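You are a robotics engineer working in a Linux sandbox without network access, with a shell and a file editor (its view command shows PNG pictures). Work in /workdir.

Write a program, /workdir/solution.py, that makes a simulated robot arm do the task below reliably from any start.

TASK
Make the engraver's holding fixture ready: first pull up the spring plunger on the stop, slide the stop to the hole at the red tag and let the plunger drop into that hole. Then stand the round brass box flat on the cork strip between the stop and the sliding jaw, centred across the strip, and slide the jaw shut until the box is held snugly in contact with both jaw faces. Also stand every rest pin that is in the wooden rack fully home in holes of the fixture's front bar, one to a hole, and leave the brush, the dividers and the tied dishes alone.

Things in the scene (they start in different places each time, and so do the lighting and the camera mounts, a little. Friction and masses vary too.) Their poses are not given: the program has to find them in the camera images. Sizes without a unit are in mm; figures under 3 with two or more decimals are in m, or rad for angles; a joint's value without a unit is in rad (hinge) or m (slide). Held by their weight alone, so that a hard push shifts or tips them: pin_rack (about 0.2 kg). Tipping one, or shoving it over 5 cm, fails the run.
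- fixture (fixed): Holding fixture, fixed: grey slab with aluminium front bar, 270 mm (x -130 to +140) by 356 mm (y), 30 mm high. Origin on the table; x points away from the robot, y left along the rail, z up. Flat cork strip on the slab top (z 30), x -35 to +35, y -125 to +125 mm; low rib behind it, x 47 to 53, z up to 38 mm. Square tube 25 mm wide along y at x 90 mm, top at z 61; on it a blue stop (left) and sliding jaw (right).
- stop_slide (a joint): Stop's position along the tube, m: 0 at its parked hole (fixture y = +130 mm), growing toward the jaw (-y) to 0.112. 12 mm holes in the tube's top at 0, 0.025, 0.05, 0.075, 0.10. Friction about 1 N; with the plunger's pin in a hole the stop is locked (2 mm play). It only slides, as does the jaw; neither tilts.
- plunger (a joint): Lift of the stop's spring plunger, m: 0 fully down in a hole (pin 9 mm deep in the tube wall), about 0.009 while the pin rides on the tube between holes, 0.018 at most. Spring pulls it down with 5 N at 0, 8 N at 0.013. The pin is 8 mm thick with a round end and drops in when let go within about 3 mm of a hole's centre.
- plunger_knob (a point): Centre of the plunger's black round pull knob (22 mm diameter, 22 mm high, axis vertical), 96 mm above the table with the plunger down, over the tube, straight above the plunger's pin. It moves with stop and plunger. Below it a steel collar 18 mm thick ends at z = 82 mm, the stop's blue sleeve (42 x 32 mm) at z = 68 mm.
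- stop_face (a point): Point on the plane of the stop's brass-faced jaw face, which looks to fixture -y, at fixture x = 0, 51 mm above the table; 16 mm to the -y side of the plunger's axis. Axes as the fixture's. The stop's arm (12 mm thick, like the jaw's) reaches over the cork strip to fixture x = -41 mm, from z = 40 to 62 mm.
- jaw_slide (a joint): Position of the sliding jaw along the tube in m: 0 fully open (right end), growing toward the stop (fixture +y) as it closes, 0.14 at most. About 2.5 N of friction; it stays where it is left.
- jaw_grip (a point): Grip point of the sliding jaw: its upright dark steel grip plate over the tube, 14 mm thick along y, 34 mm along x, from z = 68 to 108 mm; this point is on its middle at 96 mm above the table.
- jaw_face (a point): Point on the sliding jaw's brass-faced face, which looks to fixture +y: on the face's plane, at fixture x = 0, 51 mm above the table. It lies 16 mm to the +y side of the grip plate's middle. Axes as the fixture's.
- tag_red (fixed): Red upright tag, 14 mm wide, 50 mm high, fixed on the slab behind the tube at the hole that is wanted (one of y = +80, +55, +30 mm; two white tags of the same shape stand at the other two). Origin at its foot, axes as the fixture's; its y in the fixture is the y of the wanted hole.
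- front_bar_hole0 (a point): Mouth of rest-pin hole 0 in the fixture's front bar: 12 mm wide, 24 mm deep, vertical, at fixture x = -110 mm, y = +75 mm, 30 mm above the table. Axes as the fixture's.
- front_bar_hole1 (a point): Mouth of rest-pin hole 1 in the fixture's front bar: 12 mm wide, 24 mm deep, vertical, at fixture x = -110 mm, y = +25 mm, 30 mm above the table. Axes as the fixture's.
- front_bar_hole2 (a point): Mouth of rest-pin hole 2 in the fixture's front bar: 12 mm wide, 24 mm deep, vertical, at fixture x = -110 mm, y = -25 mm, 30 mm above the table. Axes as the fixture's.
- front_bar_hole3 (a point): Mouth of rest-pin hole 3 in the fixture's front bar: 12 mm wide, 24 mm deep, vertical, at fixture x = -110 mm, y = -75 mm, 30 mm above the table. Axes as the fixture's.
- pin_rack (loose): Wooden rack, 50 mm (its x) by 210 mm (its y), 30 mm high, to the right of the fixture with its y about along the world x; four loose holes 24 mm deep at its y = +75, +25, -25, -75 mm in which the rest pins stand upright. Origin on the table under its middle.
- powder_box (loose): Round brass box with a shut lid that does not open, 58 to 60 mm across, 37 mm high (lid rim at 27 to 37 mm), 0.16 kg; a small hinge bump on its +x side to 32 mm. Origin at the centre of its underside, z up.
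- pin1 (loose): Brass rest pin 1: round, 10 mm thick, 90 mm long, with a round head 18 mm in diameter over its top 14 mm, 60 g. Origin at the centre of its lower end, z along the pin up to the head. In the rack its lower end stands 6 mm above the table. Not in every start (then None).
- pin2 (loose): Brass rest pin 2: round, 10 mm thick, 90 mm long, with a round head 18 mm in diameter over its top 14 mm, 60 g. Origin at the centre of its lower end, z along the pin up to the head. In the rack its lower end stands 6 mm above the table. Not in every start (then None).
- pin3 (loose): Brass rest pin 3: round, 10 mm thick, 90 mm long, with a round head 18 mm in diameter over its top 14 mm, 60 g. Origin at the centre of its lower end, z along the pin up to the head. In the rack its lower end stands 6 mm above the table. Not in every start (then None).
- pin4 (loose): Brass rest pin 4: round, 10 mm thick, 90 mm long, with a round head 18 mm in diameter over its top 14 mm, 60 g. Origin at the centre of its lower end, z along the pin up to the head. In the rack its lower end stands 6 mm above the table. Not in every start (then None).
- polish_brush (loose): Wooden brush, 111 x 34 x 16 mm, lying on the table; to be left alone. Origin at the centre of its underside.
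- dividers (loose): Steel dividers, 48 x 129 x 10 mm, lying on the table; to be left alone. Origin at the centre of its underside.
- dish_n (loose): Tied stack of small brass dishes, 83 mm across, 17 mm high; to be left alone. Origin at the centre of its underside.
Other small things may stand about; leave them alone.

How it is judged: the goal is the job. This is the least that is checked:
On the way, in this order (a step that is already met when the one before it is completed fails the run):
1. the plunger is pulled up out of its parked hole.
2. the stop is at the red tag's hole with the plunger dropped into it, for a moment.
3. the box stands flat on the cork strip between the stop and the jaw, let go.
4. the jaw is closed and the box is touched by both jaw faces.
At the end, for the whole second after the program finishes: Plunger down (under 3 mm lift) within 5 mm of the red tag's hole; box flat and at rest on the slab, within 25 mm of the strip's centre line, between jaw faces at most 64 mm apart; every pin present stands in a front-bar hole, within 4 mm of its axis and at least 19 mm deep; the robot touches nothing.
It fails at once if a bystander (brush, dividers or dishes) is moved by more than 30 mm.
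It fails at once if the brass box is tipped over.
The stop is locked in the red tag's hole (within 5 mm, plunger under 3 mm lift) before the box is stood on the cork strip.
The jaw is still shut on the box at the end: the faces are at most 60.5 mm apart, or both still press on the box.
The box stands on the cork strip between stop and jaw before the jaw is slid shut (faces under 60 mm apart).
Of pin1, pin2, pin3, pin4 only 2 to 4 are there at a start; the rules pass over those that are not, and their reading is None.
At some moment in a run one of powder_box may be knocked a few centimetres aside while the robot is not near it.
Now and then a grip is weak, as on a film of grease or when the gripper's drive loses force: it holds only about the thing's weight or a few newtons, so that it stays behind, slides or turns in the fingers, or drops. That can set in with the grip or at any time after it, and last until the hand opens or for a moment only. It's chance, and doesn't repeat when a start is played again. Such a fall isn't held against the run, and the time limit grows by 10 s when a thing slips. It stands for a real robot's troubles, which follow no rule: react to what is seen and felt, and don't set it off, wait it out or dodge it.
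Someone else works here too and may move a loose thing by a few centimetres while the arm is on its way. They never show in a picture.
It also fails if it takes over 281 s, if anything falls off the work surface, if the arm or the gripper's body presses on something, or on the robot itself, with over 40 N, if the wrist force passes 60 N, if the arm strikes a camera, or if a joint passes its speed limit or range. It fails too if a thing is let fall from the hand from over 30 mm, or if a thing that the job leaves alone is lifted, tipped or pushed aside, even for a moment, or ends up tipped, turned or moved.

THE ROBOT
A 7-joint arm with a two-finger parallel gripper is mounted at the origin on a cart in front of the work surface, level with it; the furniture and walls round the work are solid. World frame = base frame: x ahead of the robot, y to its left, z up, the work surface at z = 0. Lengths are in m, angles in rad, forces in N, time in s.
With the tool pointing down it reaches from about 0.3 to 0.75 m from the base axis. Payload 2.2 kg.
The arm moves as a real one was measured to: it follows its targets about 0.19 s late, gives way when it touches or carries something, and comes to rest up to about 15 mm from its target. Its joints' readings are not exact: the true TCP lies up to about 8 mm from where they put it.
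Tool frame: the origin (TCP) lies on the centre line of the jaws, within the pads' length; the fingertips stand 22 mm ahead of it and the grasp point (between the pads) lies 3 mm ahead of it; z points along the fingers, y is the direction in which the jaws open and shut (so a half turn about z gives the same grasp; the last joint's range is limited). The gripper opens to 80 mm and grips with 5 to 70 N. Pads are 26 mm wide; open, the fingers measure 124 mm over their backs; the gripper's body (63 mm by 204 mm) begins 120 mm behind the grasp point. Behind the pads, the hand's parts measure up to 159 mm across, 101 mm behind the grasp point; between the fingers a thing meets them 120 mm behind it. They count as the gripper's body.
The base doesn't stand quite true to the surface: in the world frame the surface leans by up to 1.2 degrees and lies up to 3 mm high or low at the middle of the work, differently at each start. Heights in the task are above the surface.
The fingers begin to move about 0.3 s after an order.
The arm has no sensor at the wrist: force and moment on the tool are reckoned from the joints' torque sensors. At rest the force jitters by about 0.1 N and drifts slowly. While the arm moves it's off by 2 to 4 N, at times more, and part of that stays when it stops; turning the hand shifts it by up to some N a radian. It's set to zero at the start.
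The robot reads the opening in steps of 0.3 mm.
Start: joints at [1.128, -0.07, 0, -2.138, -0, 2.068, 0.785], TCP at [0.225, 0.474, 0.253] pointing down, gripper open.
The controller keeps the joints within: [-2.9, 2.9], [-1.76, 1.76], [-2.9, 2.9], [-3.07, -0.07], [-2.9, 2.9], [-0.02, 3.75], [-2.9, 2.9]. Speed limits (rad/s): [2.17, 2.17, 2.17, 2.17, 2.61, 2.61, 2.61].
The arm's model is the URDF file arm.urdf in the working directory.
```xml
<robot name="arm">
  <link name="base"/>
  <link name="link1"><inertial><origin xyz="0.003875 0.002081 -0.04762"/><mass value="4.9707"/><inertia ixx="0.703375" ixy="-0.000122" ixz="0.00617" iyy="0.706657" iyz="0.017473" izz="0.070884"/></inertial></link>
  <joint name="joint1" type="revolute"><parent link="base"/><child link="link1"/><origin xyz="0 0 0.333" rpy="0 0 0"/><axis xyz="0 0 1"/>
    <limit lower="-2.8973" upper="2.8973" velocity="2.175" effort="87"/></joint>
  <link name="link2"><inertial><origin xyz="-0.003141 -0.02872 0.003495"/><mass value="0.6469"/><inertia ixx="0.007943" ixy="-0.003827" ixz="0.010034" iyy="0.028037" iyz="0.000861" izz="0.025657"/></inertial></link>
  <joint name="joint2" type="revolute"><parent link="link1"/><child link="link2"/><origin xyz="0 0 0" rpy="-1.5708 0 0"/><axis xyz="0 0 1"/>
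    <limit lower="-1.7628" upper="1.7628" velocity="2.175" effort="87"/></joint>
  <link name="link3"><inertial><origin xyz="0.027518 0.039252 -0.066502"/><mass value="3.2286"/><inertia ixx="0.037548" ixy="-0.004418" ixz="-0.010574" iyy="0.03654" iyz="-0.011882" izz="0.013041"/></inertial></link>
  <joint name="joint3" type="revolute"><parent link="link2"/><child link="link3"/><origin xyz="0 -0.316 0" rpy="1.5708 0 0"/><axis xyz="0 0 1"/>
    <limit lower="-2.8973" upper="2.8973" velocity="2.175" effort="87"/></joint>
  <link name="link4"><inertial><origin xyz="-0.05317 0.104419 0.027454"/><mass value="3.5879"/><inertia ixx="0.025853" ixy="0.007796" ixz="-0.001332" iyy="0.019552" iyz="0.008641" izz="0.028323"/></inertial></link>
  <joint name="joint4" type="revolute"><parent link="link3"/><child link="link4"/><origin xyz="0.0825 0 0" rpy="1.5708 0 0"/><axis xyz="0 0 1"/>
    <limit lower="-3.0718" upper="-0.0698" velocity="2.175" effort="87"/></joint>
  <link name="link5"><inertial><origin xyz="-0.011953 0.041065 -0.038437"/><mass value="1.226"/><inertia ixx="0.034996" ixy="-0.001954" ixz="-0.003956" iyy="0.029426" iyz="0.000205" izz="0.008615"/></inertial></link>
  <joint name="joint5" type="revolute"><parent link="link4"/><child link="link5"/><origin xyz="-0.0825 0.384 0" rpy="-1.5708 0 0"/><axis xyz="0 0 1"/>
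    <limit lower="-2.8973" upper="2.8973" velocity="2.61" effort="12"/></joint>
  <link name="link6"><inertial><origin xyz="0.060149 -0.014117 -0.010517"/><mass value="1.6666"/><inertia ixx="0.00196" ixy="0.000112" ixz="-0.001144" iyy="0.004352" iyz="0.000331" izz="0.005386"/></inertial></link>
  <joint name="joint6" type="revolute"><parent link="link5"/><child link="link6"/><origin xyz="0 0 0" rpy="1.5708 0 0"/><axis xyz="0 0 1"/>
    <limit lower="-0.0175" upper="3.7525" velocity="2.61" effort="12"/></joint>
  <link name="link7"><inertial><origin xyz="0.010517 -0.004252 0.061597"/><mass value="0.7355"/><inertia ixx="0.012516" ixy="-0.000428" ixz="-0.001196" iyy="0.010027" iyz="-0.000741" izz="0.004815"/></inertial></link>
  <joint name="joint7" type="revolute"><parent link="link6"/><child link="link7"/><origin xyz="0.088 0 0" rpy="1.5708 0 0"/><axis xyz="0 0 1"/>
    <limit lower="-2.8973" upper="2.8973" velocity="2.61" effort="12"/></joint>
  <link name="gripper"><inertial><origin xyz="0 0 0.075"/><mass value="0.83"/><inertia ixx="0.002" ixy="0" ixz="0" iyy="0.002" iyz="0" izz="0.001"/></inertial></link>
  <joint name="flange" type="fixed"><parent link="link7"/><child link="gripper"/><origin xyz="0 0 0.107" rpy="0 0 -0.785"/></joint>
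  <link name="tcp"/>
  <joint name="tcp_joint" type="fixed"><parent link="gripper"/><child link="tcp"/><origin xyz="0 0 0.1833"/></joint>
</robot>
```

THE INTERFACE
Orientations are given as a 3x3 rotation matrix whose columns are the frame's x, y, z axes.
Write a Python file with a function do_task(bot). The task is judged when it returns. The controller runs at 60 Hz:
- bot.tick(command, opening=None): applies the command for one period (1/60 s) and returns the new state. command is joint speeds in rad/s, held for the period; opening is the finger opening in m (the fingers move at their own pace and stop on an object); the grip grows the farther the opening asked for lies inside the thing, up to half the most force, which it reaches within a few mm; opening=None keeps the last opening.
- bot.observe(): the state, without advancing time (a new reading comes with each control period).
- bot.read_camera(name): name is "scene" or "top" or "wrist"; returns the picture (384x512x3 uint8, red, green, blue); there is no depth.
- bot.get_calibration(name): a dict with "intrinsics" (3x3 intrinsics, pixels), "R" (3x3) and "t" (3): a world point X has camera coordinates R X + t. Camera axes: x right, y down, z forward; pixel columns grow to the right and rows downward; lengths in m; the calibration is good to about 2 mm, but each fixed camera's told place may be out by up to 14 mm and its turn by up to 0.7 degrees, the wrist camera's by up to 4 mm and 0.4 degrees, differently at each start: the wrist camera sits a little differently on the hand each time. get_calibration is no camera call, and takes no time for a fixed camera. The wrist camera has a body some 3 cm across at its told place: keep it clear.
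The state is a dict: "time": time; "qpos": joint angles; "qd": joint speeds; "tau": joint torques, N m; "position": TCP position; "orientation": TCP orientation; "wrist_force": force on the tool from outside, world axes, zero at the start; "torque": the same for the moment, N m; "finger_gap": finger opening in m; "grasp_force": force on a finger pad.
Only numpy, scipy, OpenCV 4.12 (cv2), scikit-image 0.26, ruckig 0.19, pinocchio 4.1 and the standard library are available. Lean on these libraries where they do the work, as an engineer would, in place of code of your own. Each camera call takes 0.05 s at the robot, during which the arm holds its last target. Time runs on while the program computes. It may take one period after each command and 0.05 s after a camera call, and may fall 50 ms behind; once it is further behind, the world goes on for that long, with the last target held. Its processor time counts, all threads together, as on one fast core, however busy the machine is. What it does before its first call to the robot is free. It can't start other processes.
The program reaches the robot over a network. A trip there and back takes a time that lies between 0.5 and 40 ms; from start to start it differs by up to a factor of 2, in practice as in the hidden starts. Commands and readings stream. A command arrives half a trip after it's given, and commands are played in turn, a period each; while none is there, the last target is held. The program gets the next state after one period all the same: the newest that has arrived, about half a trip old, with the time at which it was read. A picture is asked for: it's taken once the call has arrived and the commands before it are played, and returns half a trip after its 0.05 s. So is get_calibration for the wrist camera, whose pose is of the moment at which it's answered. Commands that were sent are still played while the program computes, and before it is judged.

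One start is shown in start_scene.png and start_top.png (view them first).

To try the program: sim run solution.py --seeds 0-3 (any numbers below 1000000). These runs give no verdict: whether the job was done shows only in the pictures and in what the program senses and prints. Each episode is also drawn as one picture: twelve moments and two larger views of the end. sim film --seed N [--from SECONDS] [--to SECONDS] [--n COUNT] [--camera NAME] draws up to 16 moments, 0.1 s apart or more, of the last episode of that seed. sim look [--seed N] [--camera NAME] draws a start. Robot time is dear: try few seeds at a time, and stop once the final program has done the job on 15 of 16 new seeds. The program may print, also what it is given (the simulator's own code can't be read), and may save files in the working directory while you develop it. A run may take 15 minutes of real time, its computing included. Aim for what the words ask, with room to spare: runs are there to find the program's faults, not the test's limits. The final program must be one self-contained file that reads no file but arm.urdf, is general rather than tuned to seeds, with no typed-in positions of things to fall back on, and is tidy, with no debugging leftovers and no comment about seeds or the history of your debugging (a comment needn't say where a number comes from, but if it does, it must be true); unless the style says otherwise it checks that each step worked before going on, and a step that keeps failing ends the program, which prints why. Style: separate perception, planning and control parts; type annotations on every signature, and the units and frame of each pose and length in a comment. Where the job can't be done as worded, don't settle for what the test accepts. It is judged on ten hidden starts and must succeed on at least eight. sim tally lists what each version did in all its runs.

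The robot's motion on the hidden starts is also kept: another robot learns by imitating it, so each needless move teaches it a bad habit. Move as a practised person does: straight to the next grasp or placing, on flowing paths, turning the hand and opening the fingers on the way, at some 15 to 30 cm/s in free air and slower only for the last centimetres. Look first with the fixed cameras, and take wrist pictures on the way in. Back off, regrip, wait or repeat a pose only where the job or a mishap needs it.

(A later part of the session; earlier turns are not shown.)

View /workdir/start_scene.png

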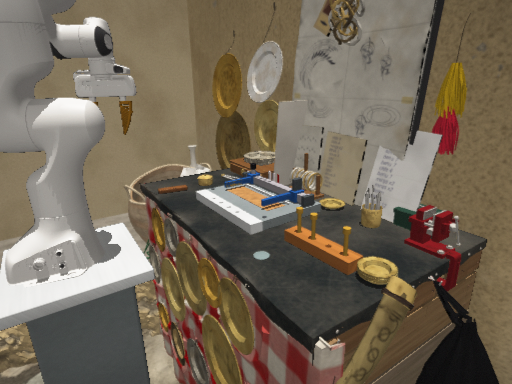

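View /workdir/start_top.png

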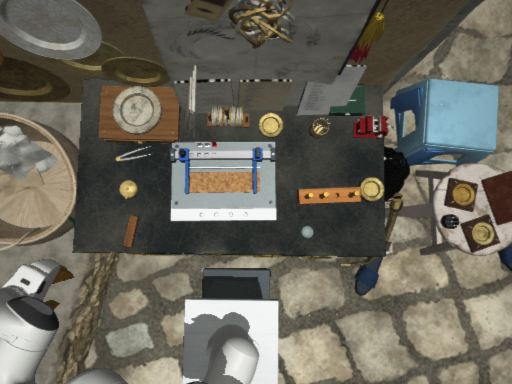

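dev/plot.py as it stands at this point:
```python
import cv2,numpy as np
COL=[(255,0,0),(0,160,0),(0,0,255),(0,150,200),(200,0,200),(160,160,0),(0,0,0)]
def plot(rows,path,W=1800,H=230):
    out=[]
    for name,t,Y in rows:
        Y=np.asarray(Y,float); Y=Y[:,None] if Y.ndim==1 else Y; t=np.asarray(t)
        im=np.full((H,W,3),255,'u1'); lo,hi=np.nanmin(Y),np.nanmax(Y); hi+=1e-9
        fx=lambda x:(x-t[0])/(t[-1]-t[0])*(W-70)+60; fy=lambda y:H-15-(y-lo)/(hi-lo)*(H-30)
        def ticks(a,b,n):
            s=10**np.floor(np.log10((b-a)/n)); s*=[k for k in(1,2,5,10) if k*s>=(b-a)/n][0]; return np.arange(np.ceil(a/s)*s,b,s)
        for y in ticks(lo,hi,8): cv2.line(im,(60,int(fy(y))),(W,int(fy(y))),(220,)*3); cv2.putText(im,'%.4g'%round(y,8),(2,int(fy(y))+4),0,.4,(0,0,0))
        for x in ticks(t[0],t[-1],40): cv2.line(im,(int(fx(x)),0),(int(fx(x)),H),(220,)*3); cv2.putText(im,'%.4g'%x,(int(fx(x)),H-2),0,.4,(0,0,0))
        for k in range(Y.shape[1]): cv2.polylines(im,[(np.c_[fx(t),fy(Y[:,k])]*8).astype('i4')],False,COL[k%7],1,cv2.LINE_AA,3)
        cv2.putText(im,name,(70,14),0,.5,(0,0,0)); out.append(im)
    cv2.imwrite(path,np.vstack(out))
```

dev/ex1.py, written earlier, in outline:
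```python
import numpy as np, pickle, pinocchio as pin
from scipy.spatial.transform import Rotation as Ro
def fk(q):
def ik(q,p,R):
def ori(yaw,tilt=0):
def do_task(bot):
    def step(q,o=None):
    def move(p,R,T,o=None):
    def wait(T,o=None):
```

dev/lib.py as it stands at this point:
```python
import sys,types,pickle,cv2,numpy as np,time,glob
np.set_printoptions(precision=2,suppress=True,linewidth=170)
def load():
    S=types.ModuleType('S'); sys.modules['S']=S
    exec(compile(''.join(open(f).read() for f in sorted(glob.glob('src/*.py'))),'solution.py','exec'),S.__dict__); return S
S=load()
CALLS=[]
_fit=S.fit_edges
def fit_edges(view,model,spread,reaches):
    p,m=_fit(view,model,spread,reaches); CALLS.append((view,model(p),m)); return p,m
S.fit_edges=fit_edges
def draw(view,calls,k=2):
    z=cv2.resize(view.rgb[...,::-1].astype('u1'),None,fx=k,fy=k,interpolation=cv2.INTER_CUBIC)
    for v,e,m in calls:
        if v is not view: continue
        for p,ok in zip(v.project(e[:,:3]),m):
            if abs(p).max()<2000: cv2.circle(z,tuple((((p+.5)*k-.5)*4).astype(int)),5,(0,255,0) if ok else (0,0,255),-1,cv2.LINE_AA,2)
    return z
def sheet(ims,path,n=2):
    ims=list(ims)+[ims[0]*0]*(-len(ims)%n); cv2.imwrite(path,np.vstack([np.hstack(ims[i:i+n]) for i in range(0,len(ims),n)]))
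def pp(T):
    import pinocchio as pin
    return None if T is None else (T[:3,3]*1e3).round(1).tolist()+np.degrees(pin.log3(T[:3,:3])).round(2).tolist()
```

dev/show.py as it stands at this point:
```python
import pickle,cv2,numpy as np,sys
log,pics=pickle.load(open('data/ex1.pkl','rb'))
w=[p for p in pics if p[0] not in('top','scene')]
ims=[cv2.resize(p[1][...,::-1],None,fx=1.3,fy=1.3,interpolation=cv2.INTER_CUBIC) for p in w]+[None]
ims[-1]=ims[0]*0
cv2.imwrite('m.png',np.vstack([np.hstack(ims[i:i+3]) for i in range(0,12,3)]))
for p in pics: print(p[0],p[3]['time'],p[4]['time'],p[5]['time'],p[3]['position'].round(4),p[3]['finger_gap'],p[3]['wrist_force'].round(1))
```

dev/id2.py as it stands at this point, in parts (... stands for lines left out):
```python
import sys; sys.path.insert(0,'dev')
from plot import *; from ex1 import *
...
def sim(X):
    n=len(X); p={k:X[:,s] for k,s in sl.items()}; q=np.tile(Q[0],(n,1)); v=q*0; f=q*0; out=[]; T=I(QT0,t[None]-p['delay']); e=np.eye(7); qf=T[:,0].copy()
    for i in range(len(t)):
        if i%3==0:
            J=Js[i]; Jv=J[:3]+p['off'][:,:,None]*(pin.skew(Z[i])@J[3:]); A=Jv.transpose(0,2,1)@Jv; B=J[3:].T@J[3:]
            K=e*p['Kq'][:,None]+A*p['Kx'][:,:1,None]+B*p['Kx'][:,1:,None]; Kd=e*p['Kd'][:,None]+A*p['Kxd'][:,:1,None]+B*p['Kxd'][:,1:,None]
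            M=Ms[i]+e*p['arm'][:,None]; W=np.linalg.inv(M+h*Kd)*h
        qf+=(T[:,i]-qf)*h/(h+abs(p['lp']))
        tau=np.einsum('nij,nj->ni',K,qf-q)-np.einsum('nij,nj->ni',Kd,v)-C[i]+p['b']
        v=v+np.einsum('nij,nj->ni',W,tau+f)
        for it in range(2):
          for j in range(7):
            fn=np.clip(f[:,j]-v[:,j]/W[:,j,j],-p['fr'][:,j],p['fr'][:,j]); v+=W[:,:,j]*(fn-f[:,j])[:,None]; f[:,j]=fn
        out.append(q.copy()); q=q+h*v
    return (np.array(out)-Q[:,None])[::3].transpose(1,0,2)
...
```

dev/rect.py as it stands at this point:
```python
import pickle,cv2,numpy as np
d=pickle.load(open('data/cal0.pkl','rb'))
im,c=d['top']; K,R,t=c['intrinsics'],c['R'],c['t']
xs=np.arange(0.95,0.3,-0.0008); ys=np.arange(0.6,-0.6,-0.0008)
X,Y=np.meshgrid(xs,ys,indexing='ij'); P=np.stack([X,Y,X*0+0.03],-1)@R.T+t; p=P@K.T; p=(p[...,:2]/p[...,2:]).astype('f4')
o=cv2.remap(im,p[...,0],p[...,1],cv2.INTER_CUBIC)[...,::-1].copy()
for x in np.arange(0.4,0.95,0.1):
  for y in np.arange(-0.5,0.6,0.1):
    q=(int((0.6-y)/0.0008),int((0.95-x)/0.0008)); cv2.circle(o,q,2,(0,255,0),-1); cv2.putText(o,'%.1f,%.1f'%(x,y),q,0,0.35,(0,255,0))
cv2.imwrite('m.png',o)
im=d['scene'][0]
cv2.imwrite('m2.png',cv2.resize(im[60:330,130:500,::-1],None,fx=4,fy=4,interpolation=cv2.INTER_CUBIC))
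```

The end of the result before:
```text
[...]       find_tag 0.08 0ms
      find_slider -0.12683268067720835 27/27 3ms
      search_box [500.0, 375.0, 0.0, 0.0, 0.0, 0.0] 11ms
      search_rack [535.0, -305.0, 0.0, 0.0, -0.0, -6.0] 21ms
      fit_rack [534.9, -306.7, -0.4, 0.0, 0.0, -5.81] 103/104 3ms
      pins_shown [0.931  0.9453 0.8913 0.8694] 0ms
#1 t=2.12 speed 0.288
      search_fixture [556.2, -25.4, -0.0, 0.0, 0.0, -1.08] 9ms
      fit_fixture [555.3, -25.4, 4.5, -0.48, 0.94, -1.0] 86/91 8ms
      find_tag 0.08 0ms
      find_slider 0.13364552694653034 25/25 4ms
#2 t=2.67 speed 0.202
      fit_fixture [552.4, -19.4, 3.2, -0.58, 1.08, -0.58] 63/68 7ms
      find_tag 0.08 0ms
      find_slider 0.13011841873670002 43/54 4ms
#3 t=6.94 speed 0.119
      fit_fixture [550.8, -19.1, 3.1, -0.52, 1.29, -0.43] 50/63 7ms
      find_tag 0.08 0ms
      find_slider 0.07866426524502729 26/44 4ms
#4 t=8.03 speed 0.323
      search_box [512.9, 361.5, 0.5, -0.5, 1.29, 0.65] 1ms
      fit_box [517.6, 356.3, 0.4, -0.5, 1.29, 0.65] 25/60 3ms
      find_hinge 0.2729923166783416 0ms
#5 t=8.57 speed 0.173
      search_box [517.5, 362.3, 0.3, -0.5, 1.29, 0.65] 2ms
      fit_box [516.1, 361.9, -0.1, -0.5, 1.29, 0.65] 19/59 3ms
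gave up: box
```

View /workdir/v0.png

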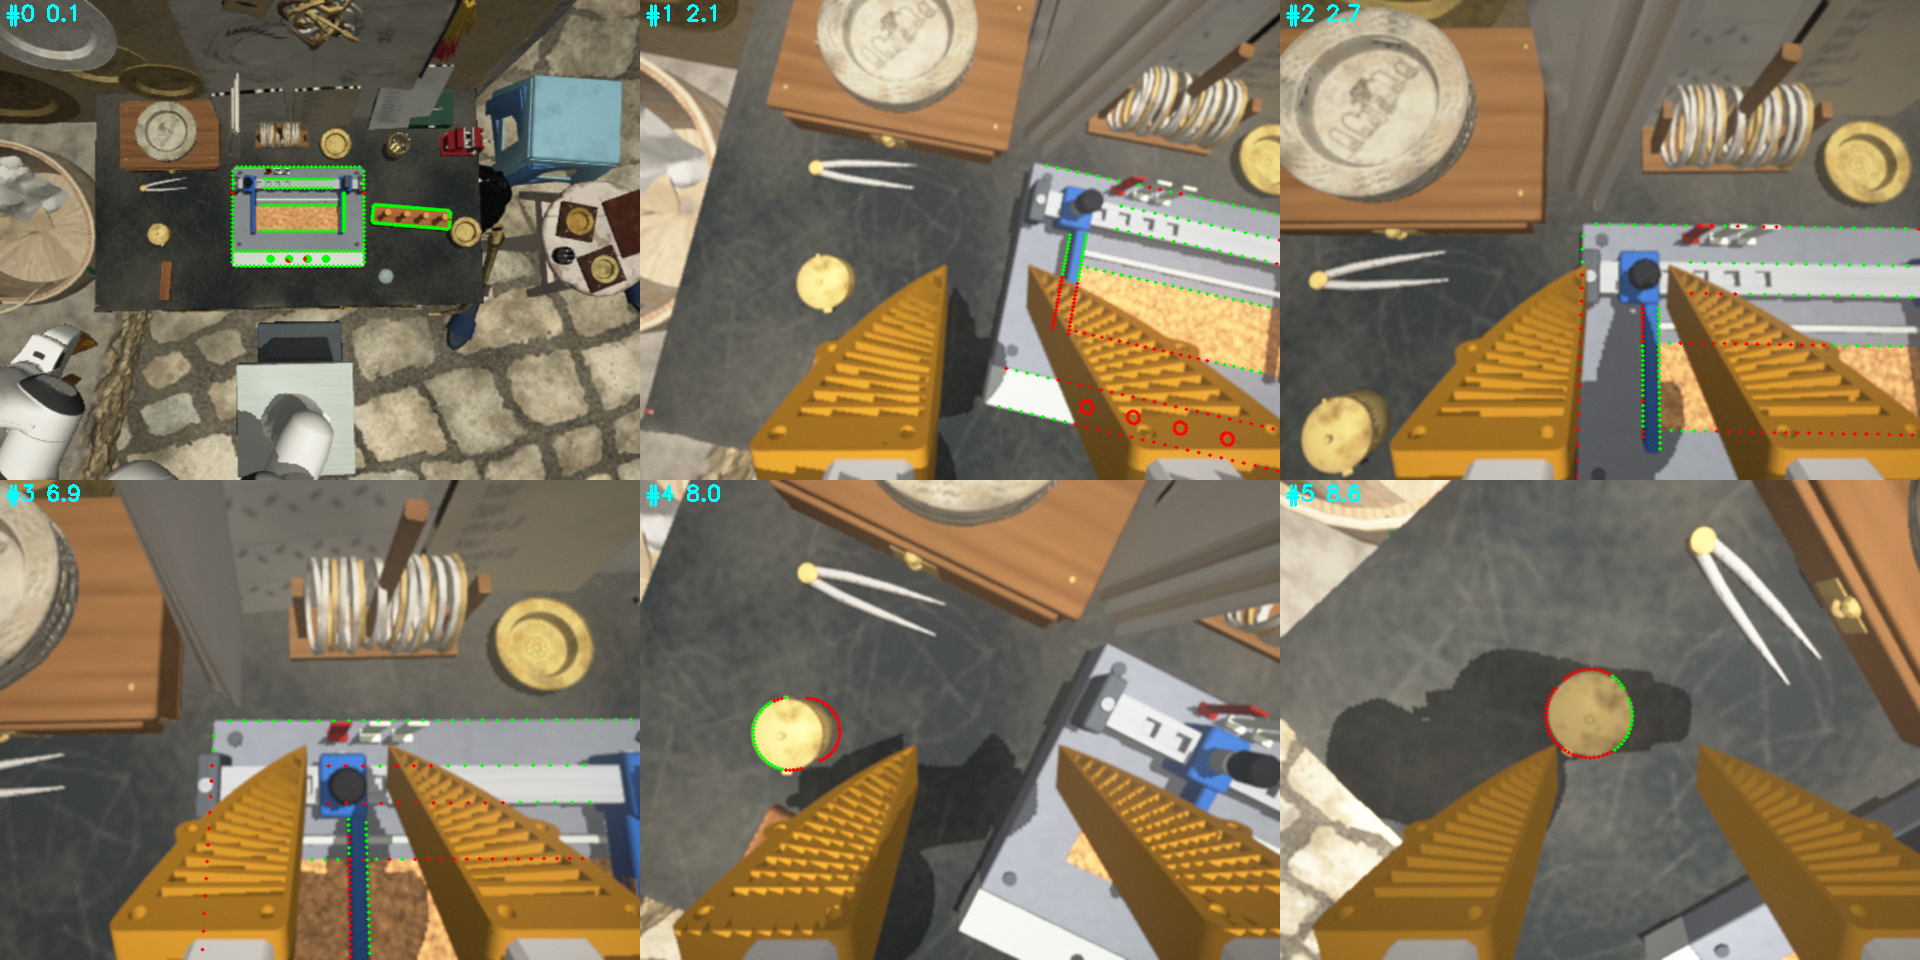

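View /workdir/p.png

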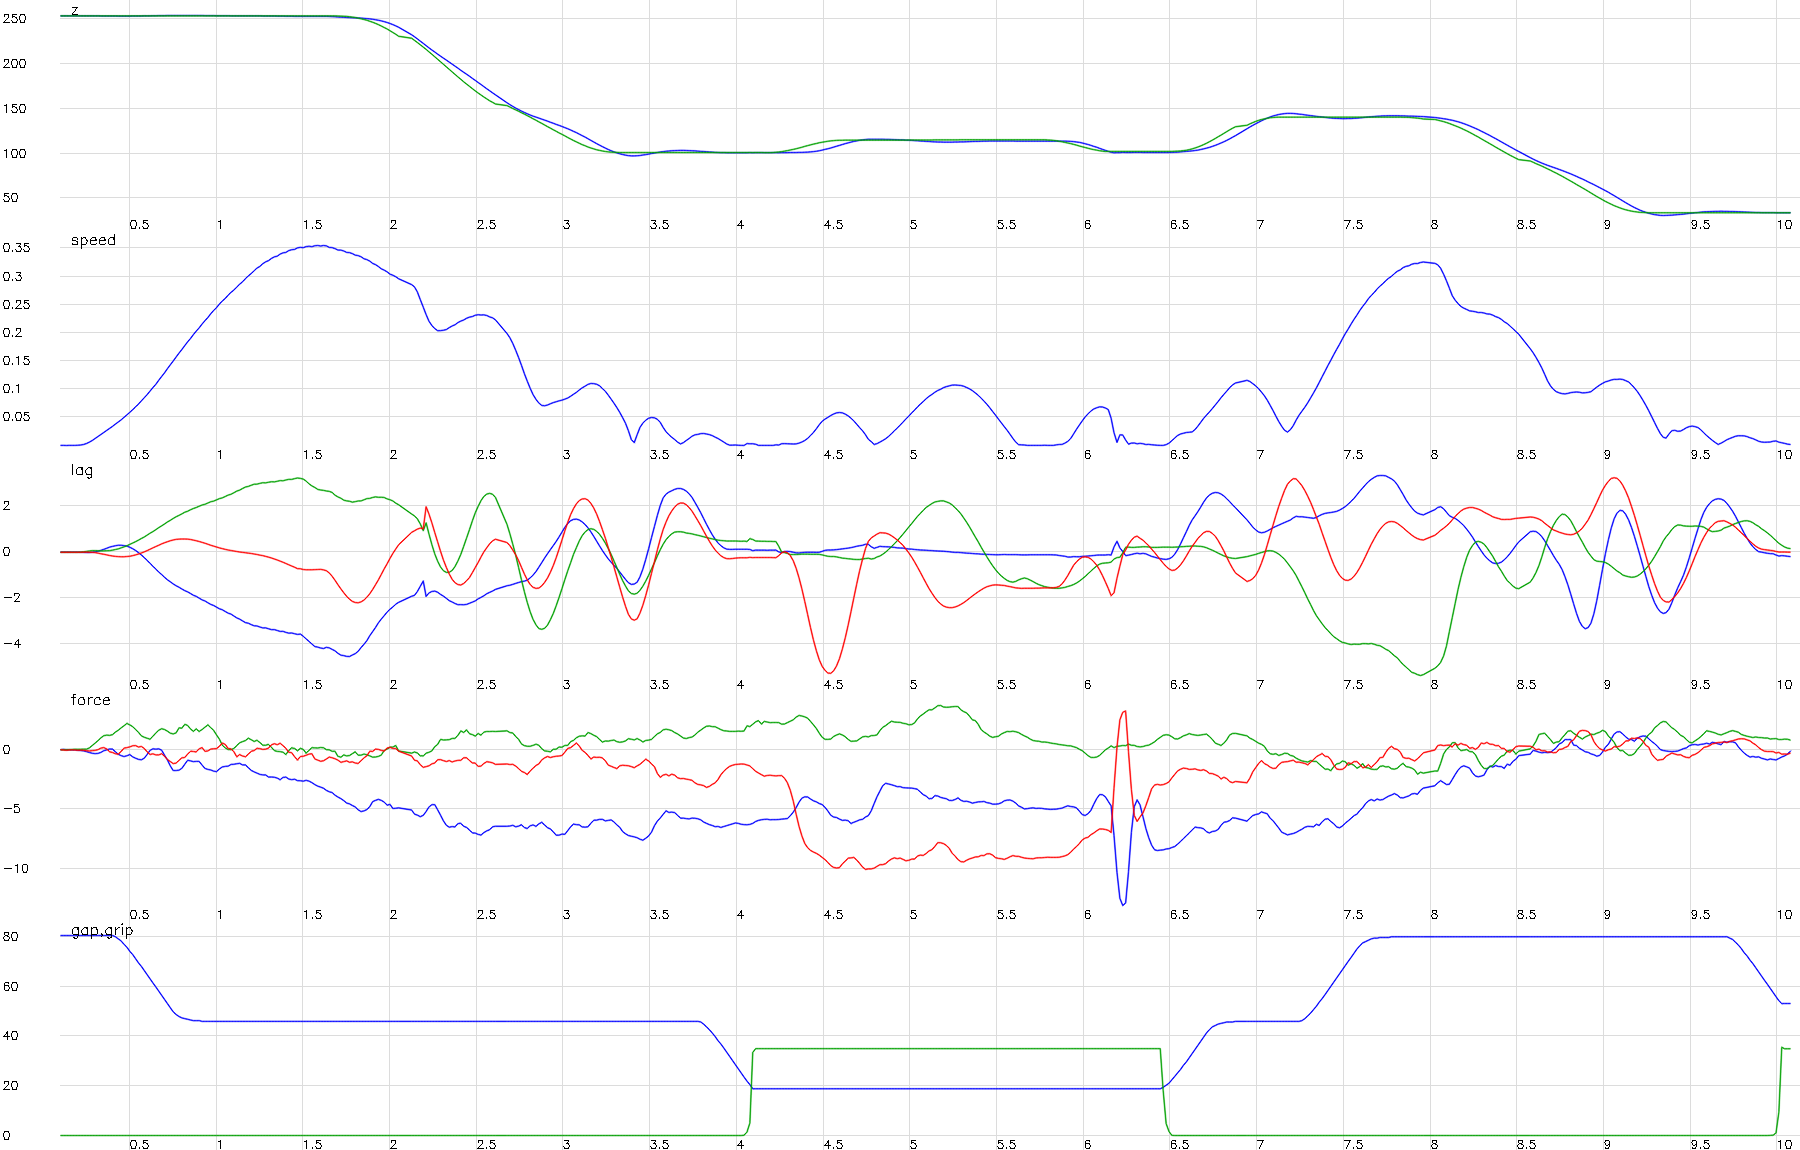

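```bash
cd /workdir; cat > dev/id3.py <<'E'
import sys; sys.path.insert(0,'dev')
from plot import *; from ex1 import *
np.set_printoptions(precision=3,suppress=True,linewidth=170); np.seterr(all='ignore')
def load(n):
    if n=='ex1':
        log,_=pickle.load(open('data/ex1.pkl','rb')); return np.array([q for q,s in log]),[s for q,s in log]
    log=pickle.load(open(f'data/{n}.pkl','rb')); q0=[r for k,a,r in log if k=='obs'][0]['qpos']
    T=[(a,r) for k,a,r in log if k=='tick']; return q0+np.cumsum([a[0] for a,r in T],0)/60,[r for a,r in T]
h=1/180; segs=[]
for spec in sys.argv[1:]:
    n,a,b=spec.split(':'); QT0,St=load(n); t0=np.array([s['time'] for s in St]); Q0=np.array([s['qpos'] for s in St])
    I=lambda A,tt,t0=t0:np.stack([np.interp(tt,t0,a) for a in A.T],-1)
    # hold the target through gaps
    tt=np.arange(t0[0],t0[-1],1/120); k=np.searchsorted(t0,tt+1e-6)-1; QTh=QT0[np.clip(k,0,None)]
    t=np.arange(float(a),float(b),h); Q=I(Q0,t); V=np.gradient(Q,h,axis=0)
    Js=np.array([pin.computeFrameJacobian(m,D,q,F,pin.LOCAL_WORLD_ALIGNED).copy() for q in Q]); Ms=np.array([pin.crba(m,D,q).copy() for q in Q])
    C=np.array([pin.nonLinearEffects(m,D,q,v).copy()-pin.computeGeneralizedGravity(m,D,q) for q,v in zip(Q,V)])
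    segs.append((t,Q,V,Js,Ms,C,tt,QTh))
names=dict(Kq=[48.8,40,60.3,22.7,44.9,27.5,5.6],Kx=[480,14],Kd=[6.3,9.7,6.7,4.8,4.5,1.8,.7],Kxd=[36,1.6],fr=[.87,1.2,.73,.86,1.06,.87,.26],b=[.1,.4,-.1,.1,0,0,0],arm=[.1,.1,.1,.05,.03,.03,.03],delay=[.055],lp=[0.02])
x0=np.concatenate([np.array(v,float) for v in names.values()]); sl={};i=0
for k,v in names.items(): sl[k]=slice(i,i+len(v)); i+=len(v)
def sim(X):
  R=[]
  for t,Q,V,Js,Ms,C,tt,QTh in segs:
    n=len(X); p={k:X[:,s] for k,s in sl.items()}; q=np.tile(Q[0],(n,1)); v=q*0+V[0]; f=q*0; out=[]; T=np.stack([np.interp(t[None]-p['delay'],tt,a) for a in QTh.T],-1); e=np.eye(7); qf=T[:,0].copy()
    for i in range(len(t)):
        if i%3==0:
            J=Js[i]; A=J[:3].T@J[:3]; B=J[3:].T@J[3:]
            K=e*p['Kq'][:,None]+A*p['Kx'][:,:1,None]+B*p['Kx'][:,1:,None]; Kd=e*p['Kd'][:,None]+A*p['Kxd'][:,:1,None]+B*p['Kxd'][:,1:,None]
            M=Ms[i]+e*p['arm'][:,None]; W=np.linalg.inv(M+h*Kd)*h
        qf+=(T[:,i]-qf)*h/(h+abs(p['lp']))
        tau=np.einsum('nij,nj->ni',K,qf-q)-np.einsum('nij,nj->ni',Kd,v)-C[i]+p['b']
        v=v+np.einsum('nij,nj->ni',W,tau+f)
        for it in range(2):
          for j in range(7):
            fn=np.clip(f[:,j]-v[:,j]/W[:,j,j],-p['fr'][:,j],p['fr'][:,j]); v+=W[:,:,j]*(fn-f[:,j])[:,None]; f[:,j]=fn
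        out.append(q.copy()); q=q+h*v
    d=(np.array(out)-Q[:,None])[::3]; R.append(np.concatenate([d,6*np.einsum('tij,tnj->tni',Js[::3,:3],d)],2).transpose(1,0,2))
  return np.concatenate(R,1)
x=x0.copy(); sc=np.maximum(abs(x0),0.05); sc[sl['b']]=.3
for it in range(8):
    R=sim(np.vstack([x,x+np.diag(sc*.01)])).reshape(len(x)+1,-1); Jm=(R[1:]-R[0]).T/.01
    H=Jm.T@Jm; g=Jm.T@R[0]
    c=[x-sc*np.linalg.solve(H+l*np.eye(len(x)),g) for l in (1e-3,1e-2,.1,1,10)]
    r=sim(np.array(c)); k=np.nanargmin((r**2).mean((1,2))); x=c[k]
    if it in(0,7): print(it,R[0].std(),r[k].std())
for k_,s in sl.items(): print(k_,x[s])
plot([('res',np.arange(r.shape[1])/60,r[k][:,:7]),('res mm',np.arange(r.shape[1])/60,r[k][:,7:]/6*1e3)],'p.png',H=300)
E
python dev/id3.py ex1:0.15:36 r21586443:0.15:4 r21586443:6.6:9.9 r21586443:0.15:4 r21586443:6.6:9.9
cat > dev/views.py <<'E'
from lib import *
from ex1 import fk
def T(s): M=np.eye(4); M[:3,:3]=s['orientation']; M[:3,3]=s['position']; return M
def views(n,lat=0.05):
    log=pickle.load(open(f'data/{n}.pkl','rb')); cal={a:r for k,a,r in log if k=='cal'}; W=None; out=[]
    for i,(k,a,r) in enumerate(log):
        if k!='cam': continue
        s0,s1=log[i-1][2],log[i+1][2]
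        if a=='top': out.append(S.View(r.astype('f4'),cal['top']['intrinsics'],S.told_camera(cal['top']))); continue
        p,R=fk(s0['qpos']+(s1['time']-lat-s0['time'])*s0['qd']); M=T(dict(position=p,orientation=R))
        if W is None: W=S.WristCamera(r,cal['wrist'],M,s0['finger_gap']); continue
        out.append(W.view(r,M,s1['finger_gap']))
    return out
def exviews():
    d=pickle.load(open('data/cal0.pkl','rb')); log,pics=pickle.load(open('data/ex1.pkl','rb'))
    W=S.WristCamera(*d['wrist'],T(d['s']),d['s']['finger_gap'])
    return {p[0]:W.view(p[1],T(p[3]),p[3]['finger_gap']) for p in pics if p[0] not in('top','scene')}
def plan(v,F,z,xs,ys,k):
    X,Y=np.meshgrid(np.arange(xs[1],xs[0],-1/k),np.arange(ys[1],ys[0],-1/k),indexing='ij')
    o=cv2.remap(v.rgb,v.project(S.apply(F,np.stack([X,Y,X*0+z],-1)*1e-3)).astype('f4'),None,cv2.INTER_CUBIC).clip(0,255).astype('u1')[...,::-1].copy()
    for x in range(xs[0],xs[1]+1,10): cv2.putText(o,'-%d'%x if 0 else str(x),(0,int((xs[1]-x)*k)+4),0,.35,(0,255,0)); cv2.line(o,(28,int((xs[1]-x)*k)),(36,int((xs[1]-x)*k)),(0,255,0))
    for y in range(ys[0],ys[1]+1,10):
        cv2.putText(o,str(y),(int((ys[1]-y)*k)-8,10),0,.35,(0,255,0))
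        for x in range(xs[0],xs[1]+1,10): o[min(int((xs[1]-x)*k),len(o)-1),min(int((ys[1]-y)*k),o.shape[1]-1)]=(0,0,255)
    return o
E
cat > dev/t2.py <<'E'
import sys; sys.path.insert(0,'dev')
from views import *
E=exviews(); V=views('r21586443')
F0=S.make_pose((.552,-.021,.003),np.radians([-.8,1,-.6]))
for n in('knobfar','cork','jaw','rack0','rack1','bar0'):
    v=E[n]; F=S.fit_fixture(v,F0,[.005]*3+[.01]*3,(12,9,5,3,2)); print(n,pp(F),'eye',S.local(F,v.eye)*1e3)
    for c in((-.068,.16),(-.068,-.16),(.124,.16),(.124,-.16)):
        p,m=S.fit_edges(v,lambda p:S.placed(F,S.ring((c[0]+p[0],c[1]+p[1],.032),.006+p[2],20,-S.LIGHT)),[.005,.005,.002],(7,4,2))
        if m.sum()>12: print('  screw',(np.r_[c,.006]+p)*1e3,m.sum())
    for y,sg in((.126,1),(.115,-1),(-.112,1),(-.123,-1)):
        e=S.line((-.03*sg,y,.062),(.03*sg,y,.062),20,-S.BLUE); p,m=S.fit_edges(v,lambda p:S.placed(F@S.make_pose((0,p[0],0)),e),[.005],(5,3,2))
        if m.sum()>10: print('  blue',y,(y+p[0])*1e3,m.sum())
    if n=='knobfar': a=plan(v,F,62,(20,150),(0,180),5)
for v in (E['box'],E['box2'],V[4],V[5]):
    B=S.make_pose((.517,.362,0),np.radians([-.5,1.2,0]))
    p,m=S.fit_edges(v,lambda p:S.placed(B@S.make_pose((p[0],p[1],0)),S.ring((0,0,.034),.028+p[2],60,S.WARM)),[.005,.005,.002],(8,4,2)); print('box',p*1e3,m.sum(),v.eye)
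b=plan(E['box2'],B,30,(-60,70),(-90,90),5)
im=pickle.load(open('data/cal0.pkl','rb'))['scene'][0]
cv2.imwrite('m.png',np.vstack([np.hstack([a,b]),np.hstack([cv2.resize(E['knob'].rgb[290:380,0:125,::-1].astype('u1'),(900,650),interpolation=cv2.INTER_CUBIC),cv2.resize(V[4].rgb[160:250,60:185,::-1].astype('u1'),(900,650),interpolation=cv2.INTER_CUBIC)])]))
E
python dev/t2.py
```

View /workdir/m.png

View /workdir/p.png

```text
0 0.006348487137399176 0.004715863302287089
7 0.004260783784766563 0.004261057823191764
Kq [59.323 69.969 51.933 33.423 66.699 77.288  5.064]
Kx [370.565   4.57 ]
Kd [ 8.074 12.89   4.664  7.341  7.976  6.328  0.59 ]
Kxd [28.825  0.575]
fr [0.875 1.411 0.726 1.014 1.501 2.198 0.149]
b [ 0.166  0.538 -0.043  0.027 -0.212  0.13  -0.017]
arm [-0.009  0.315 -0.028  0.133  0.002  0.112 -0.002]
delay [0.055]
lp [0.016]
knobfar [553.0, -19.7, 3.8, -0.68, 1.07, -0.63] eye [  5.68 152.56 396.21]
  screw [-69.97 160.47   6.12] 20
  screw [124.97 160.42   6.19] 19
  screw [ 124.85 -161.12    7.08] 13
  blue 0.126 126.07086846540436 19
  blue 0.115 114.87963509324022 20
  blue -0.112 -112.07028437675314 20
  blue -0.123 -122.16560160389878 20
cork [552.6, -22.7, 4.4, -1.33, 0.97, -0.76] eye [-42.52 153.86 297.76]
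  screw [-70.28 160.3    5.95] 20
  screw [126.   159.62   5.44] 17
  blue 0.126 127.35076590926714 19
  blue 0.115 114.93771838036191 20
jaw [549.4, -25.4, -0.9, -1.26, 1.0, -0.85] eye [ 48.12 -20.48 304.39]
  screw [ -69.84 -159.91    6.48] 20
  blue -0.112 -112.37208083312629 20
  blue -0.123 -122.3835385510168 20
rack0 [546.6, -26.9, -2.8, -1.04, 1.35, -0.82] eye [  72.8  -203.36  341.8 ]
  screw [ 125.22 -159.19    6.35] 20
  blue -0.112 -111.72158383123171 20
  blue -0.123 -127.48048630453407 20
rack1 [546.6, -25.2, -2.8, -1.12, 1.3, -0.68] eye [  66.86 -202.13  293.88]
  screw [ 125.11 -159.66    6.42] 19
  blue -0.112 -112.23992518575062 20
  blue -0.123 -122.45182795369566 20
bar0 [552.7, -20.7, 3.6, -0.95, 0.76, -0.63] eye [-49.51  80.7  287.04]
  screw [-70.25 160.14   6.19] 20
  blue 0.126 124.99296432226076 20
  blue 0.115 114.84475698434532 19
box [ 1.13 -0.65  1.26] 53 [0.48 0.45 0.32]
box [-0.8   1.25  1.15] 46 [0.49 0.46 0.24]
box [-0.6  -3.58  0.93] 56 [0.61 0.25 0.32]
box [0.27 0.02 0.86] 52 [0.56 0.4  0.27]
```

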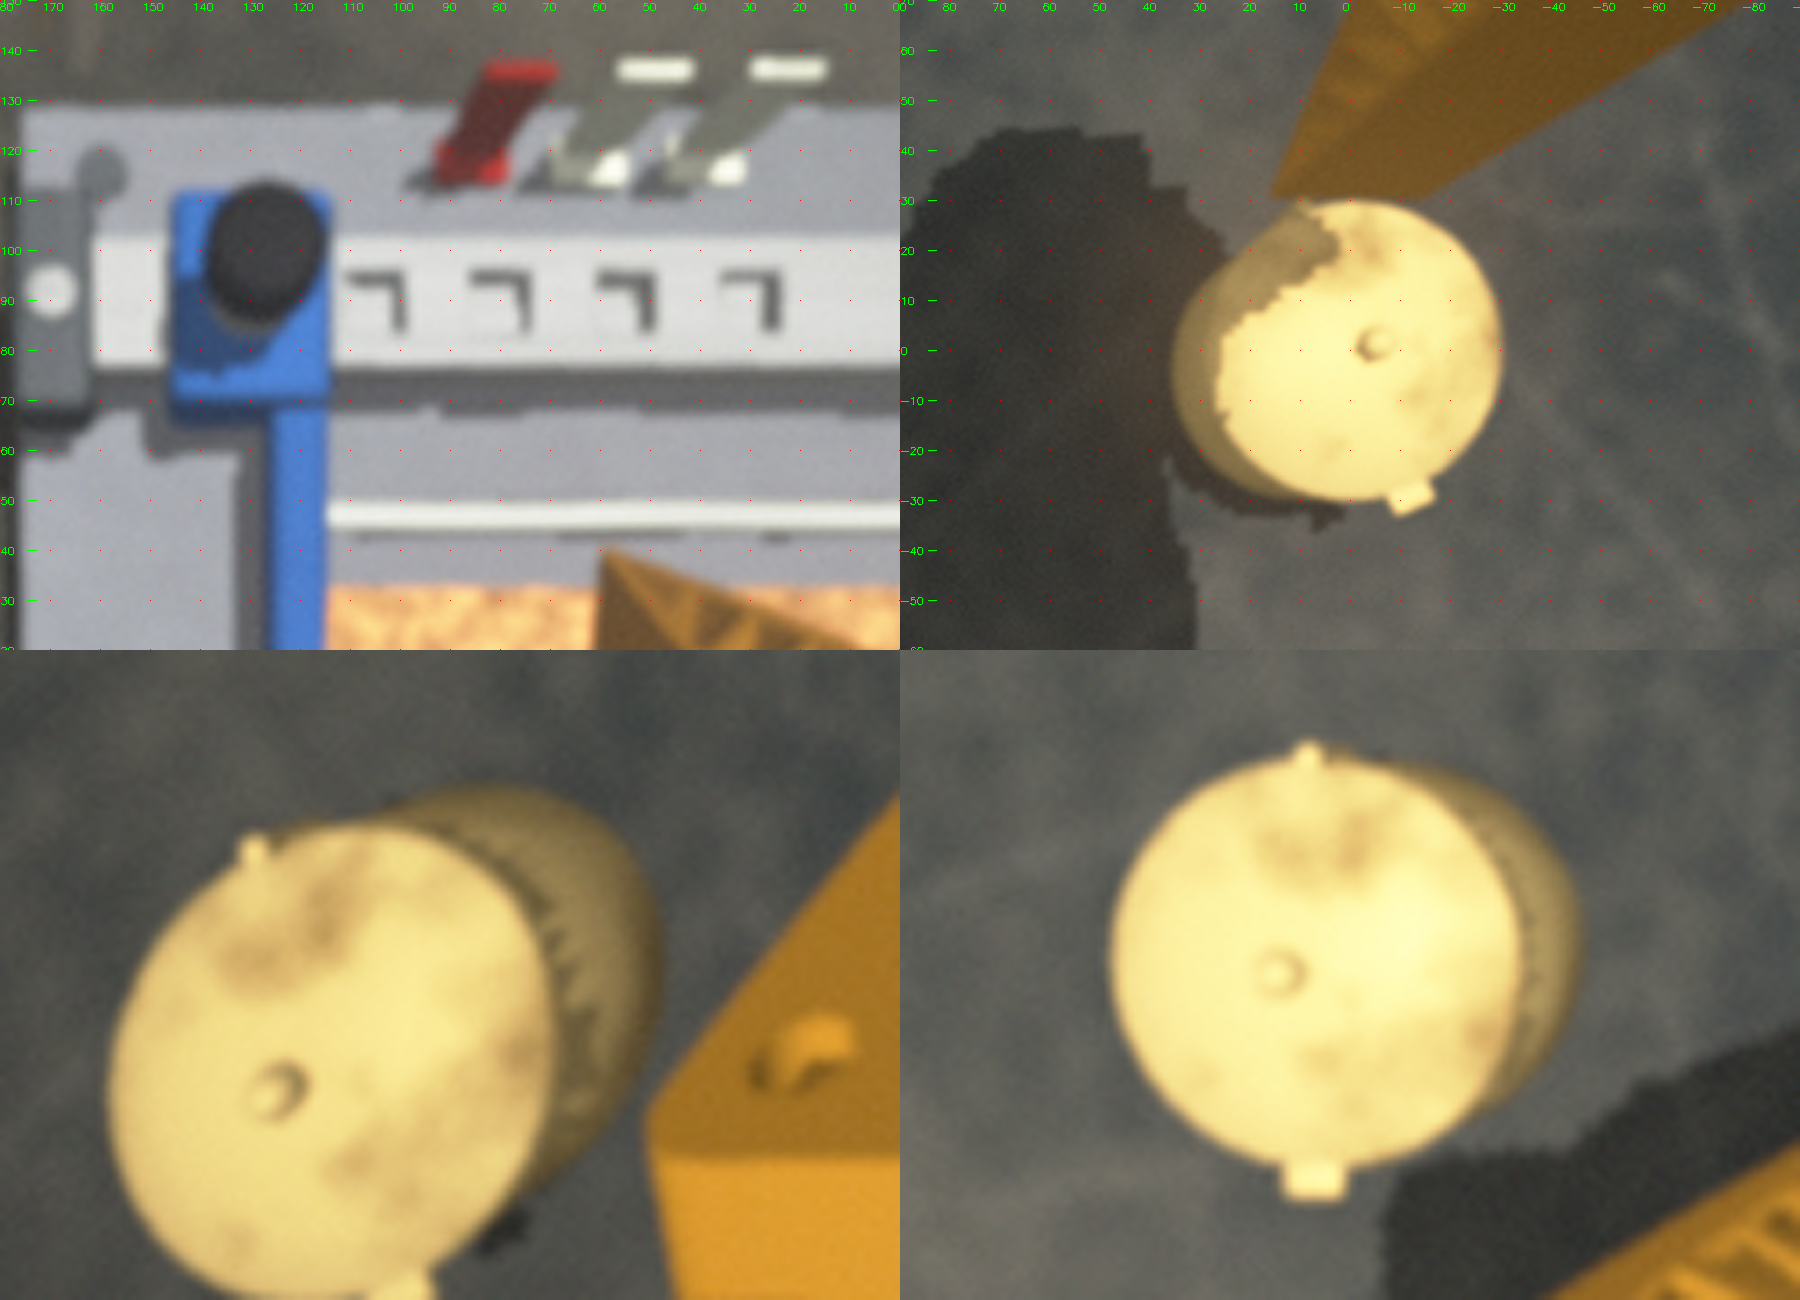

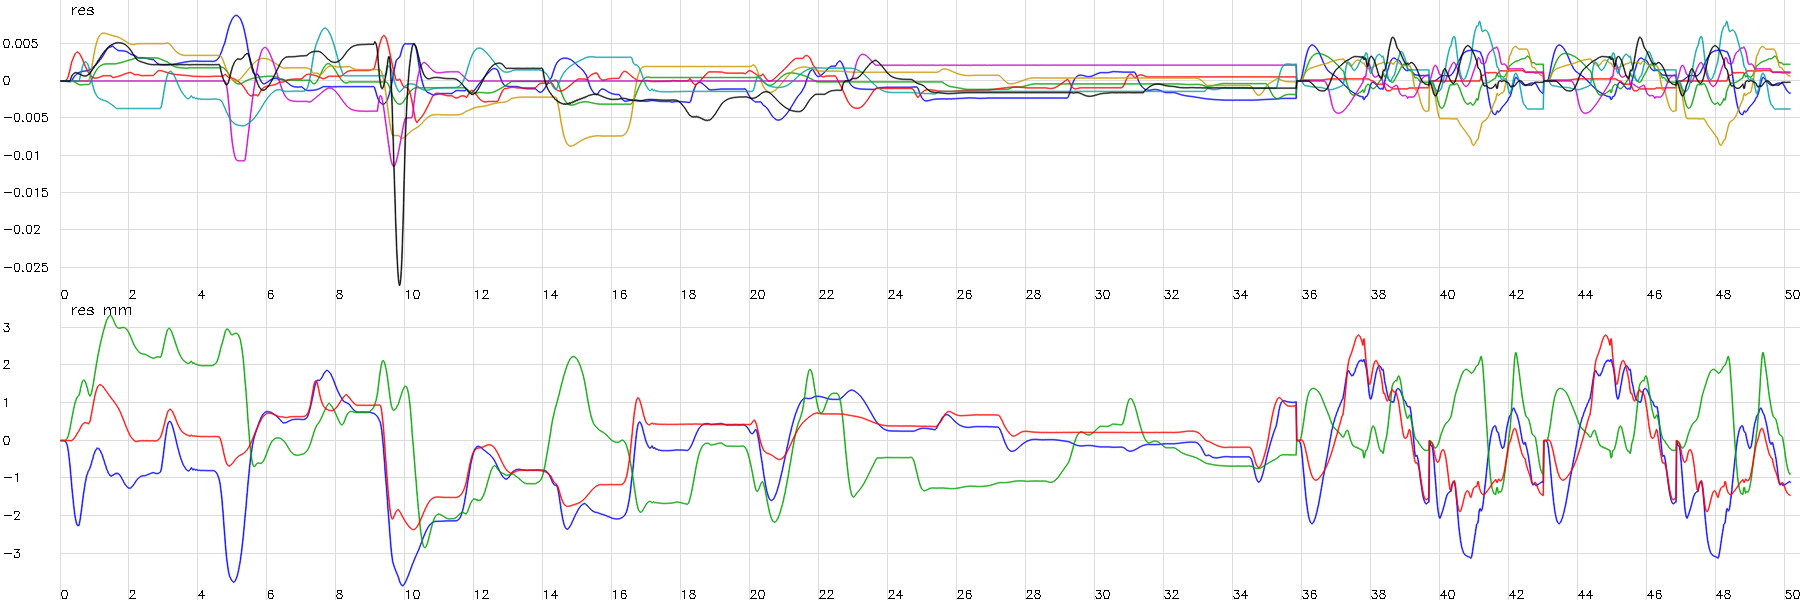

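```bash
cd /workdir; python dev/id3.py ex1:0.15:36; cp p.png m.png; python dev/id3.py r21586443:0.15:4 r21586443:6.6:9.9; python -c "
import cv2,numpy as np; cv2.imwrite('p.png',np.vstack([cv2.imread('m.png'),cv2.imread('p.png')]))
import pickle
log=pickle.load(open('data/r21586443.pkl','rb'))
t=np.array([r['time'] for k,a,r in log if k=='tick']); print(np.unique(np.diff(t).round(4),return_counts=True))
c=np.array([a[0] for k,a,r in log if k=='tick']); print(abs(c).max(0))
"
```

View /workdir/p.png

```text
0 0.006242240754934103 0.0044457387503107505
7 0.003972006433789311 0.0039023695396184733
Kq [78.447 77.003 60.788 43.706 68.283 88.632  2.929]
Kx [393.46    3.191]
Kd [ 8.217 13.19   5.605  9.285  7.155  6.26   0.347]
Kxd [22.883  0.316]
fr [1.177 1.537 0.818 1.157 1.278 2.521 0.091]
b [ 0.286  0.587 -0.029  0.093  0.034  0.222 -0.009]
arm [ 0.029  0.296 -0.09   0.185 -0.004  0.096 -0.003]
delay [0.029]
lp [0.056]
0 0.006574831827930926 0.004558418815062341
7 0.0036911829334764228 0.003691259857371978
Kq [60.673 54.139 28.45  11.641 48.735 57.941  9.716]
Kx [326.269   7.584]
Kd [ 8.49  10.156  6.71   1.45   5.807  4.889  1.095]
Kxd [29.682  1.105]
fr [0.6   1.052 0.662 0.997 1.256 1.645 0.265]
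b [-0.003  0.412 -0.08  -0.156 -0.203 -0.044 -0.047]
arm [0.084 0.126 0.1   0.001 0.025 0.038 0.012]
delay [0.055]
lp [0.011]
(array([0.0166, 0.0167, 0.0666, 0.0667, 0.075 ]), array([193, 385,   1,   3,   1]))
[1.46740069 1.9        0.48651945 1.7935616  1.9        1.87426566
 1.9       ]
```

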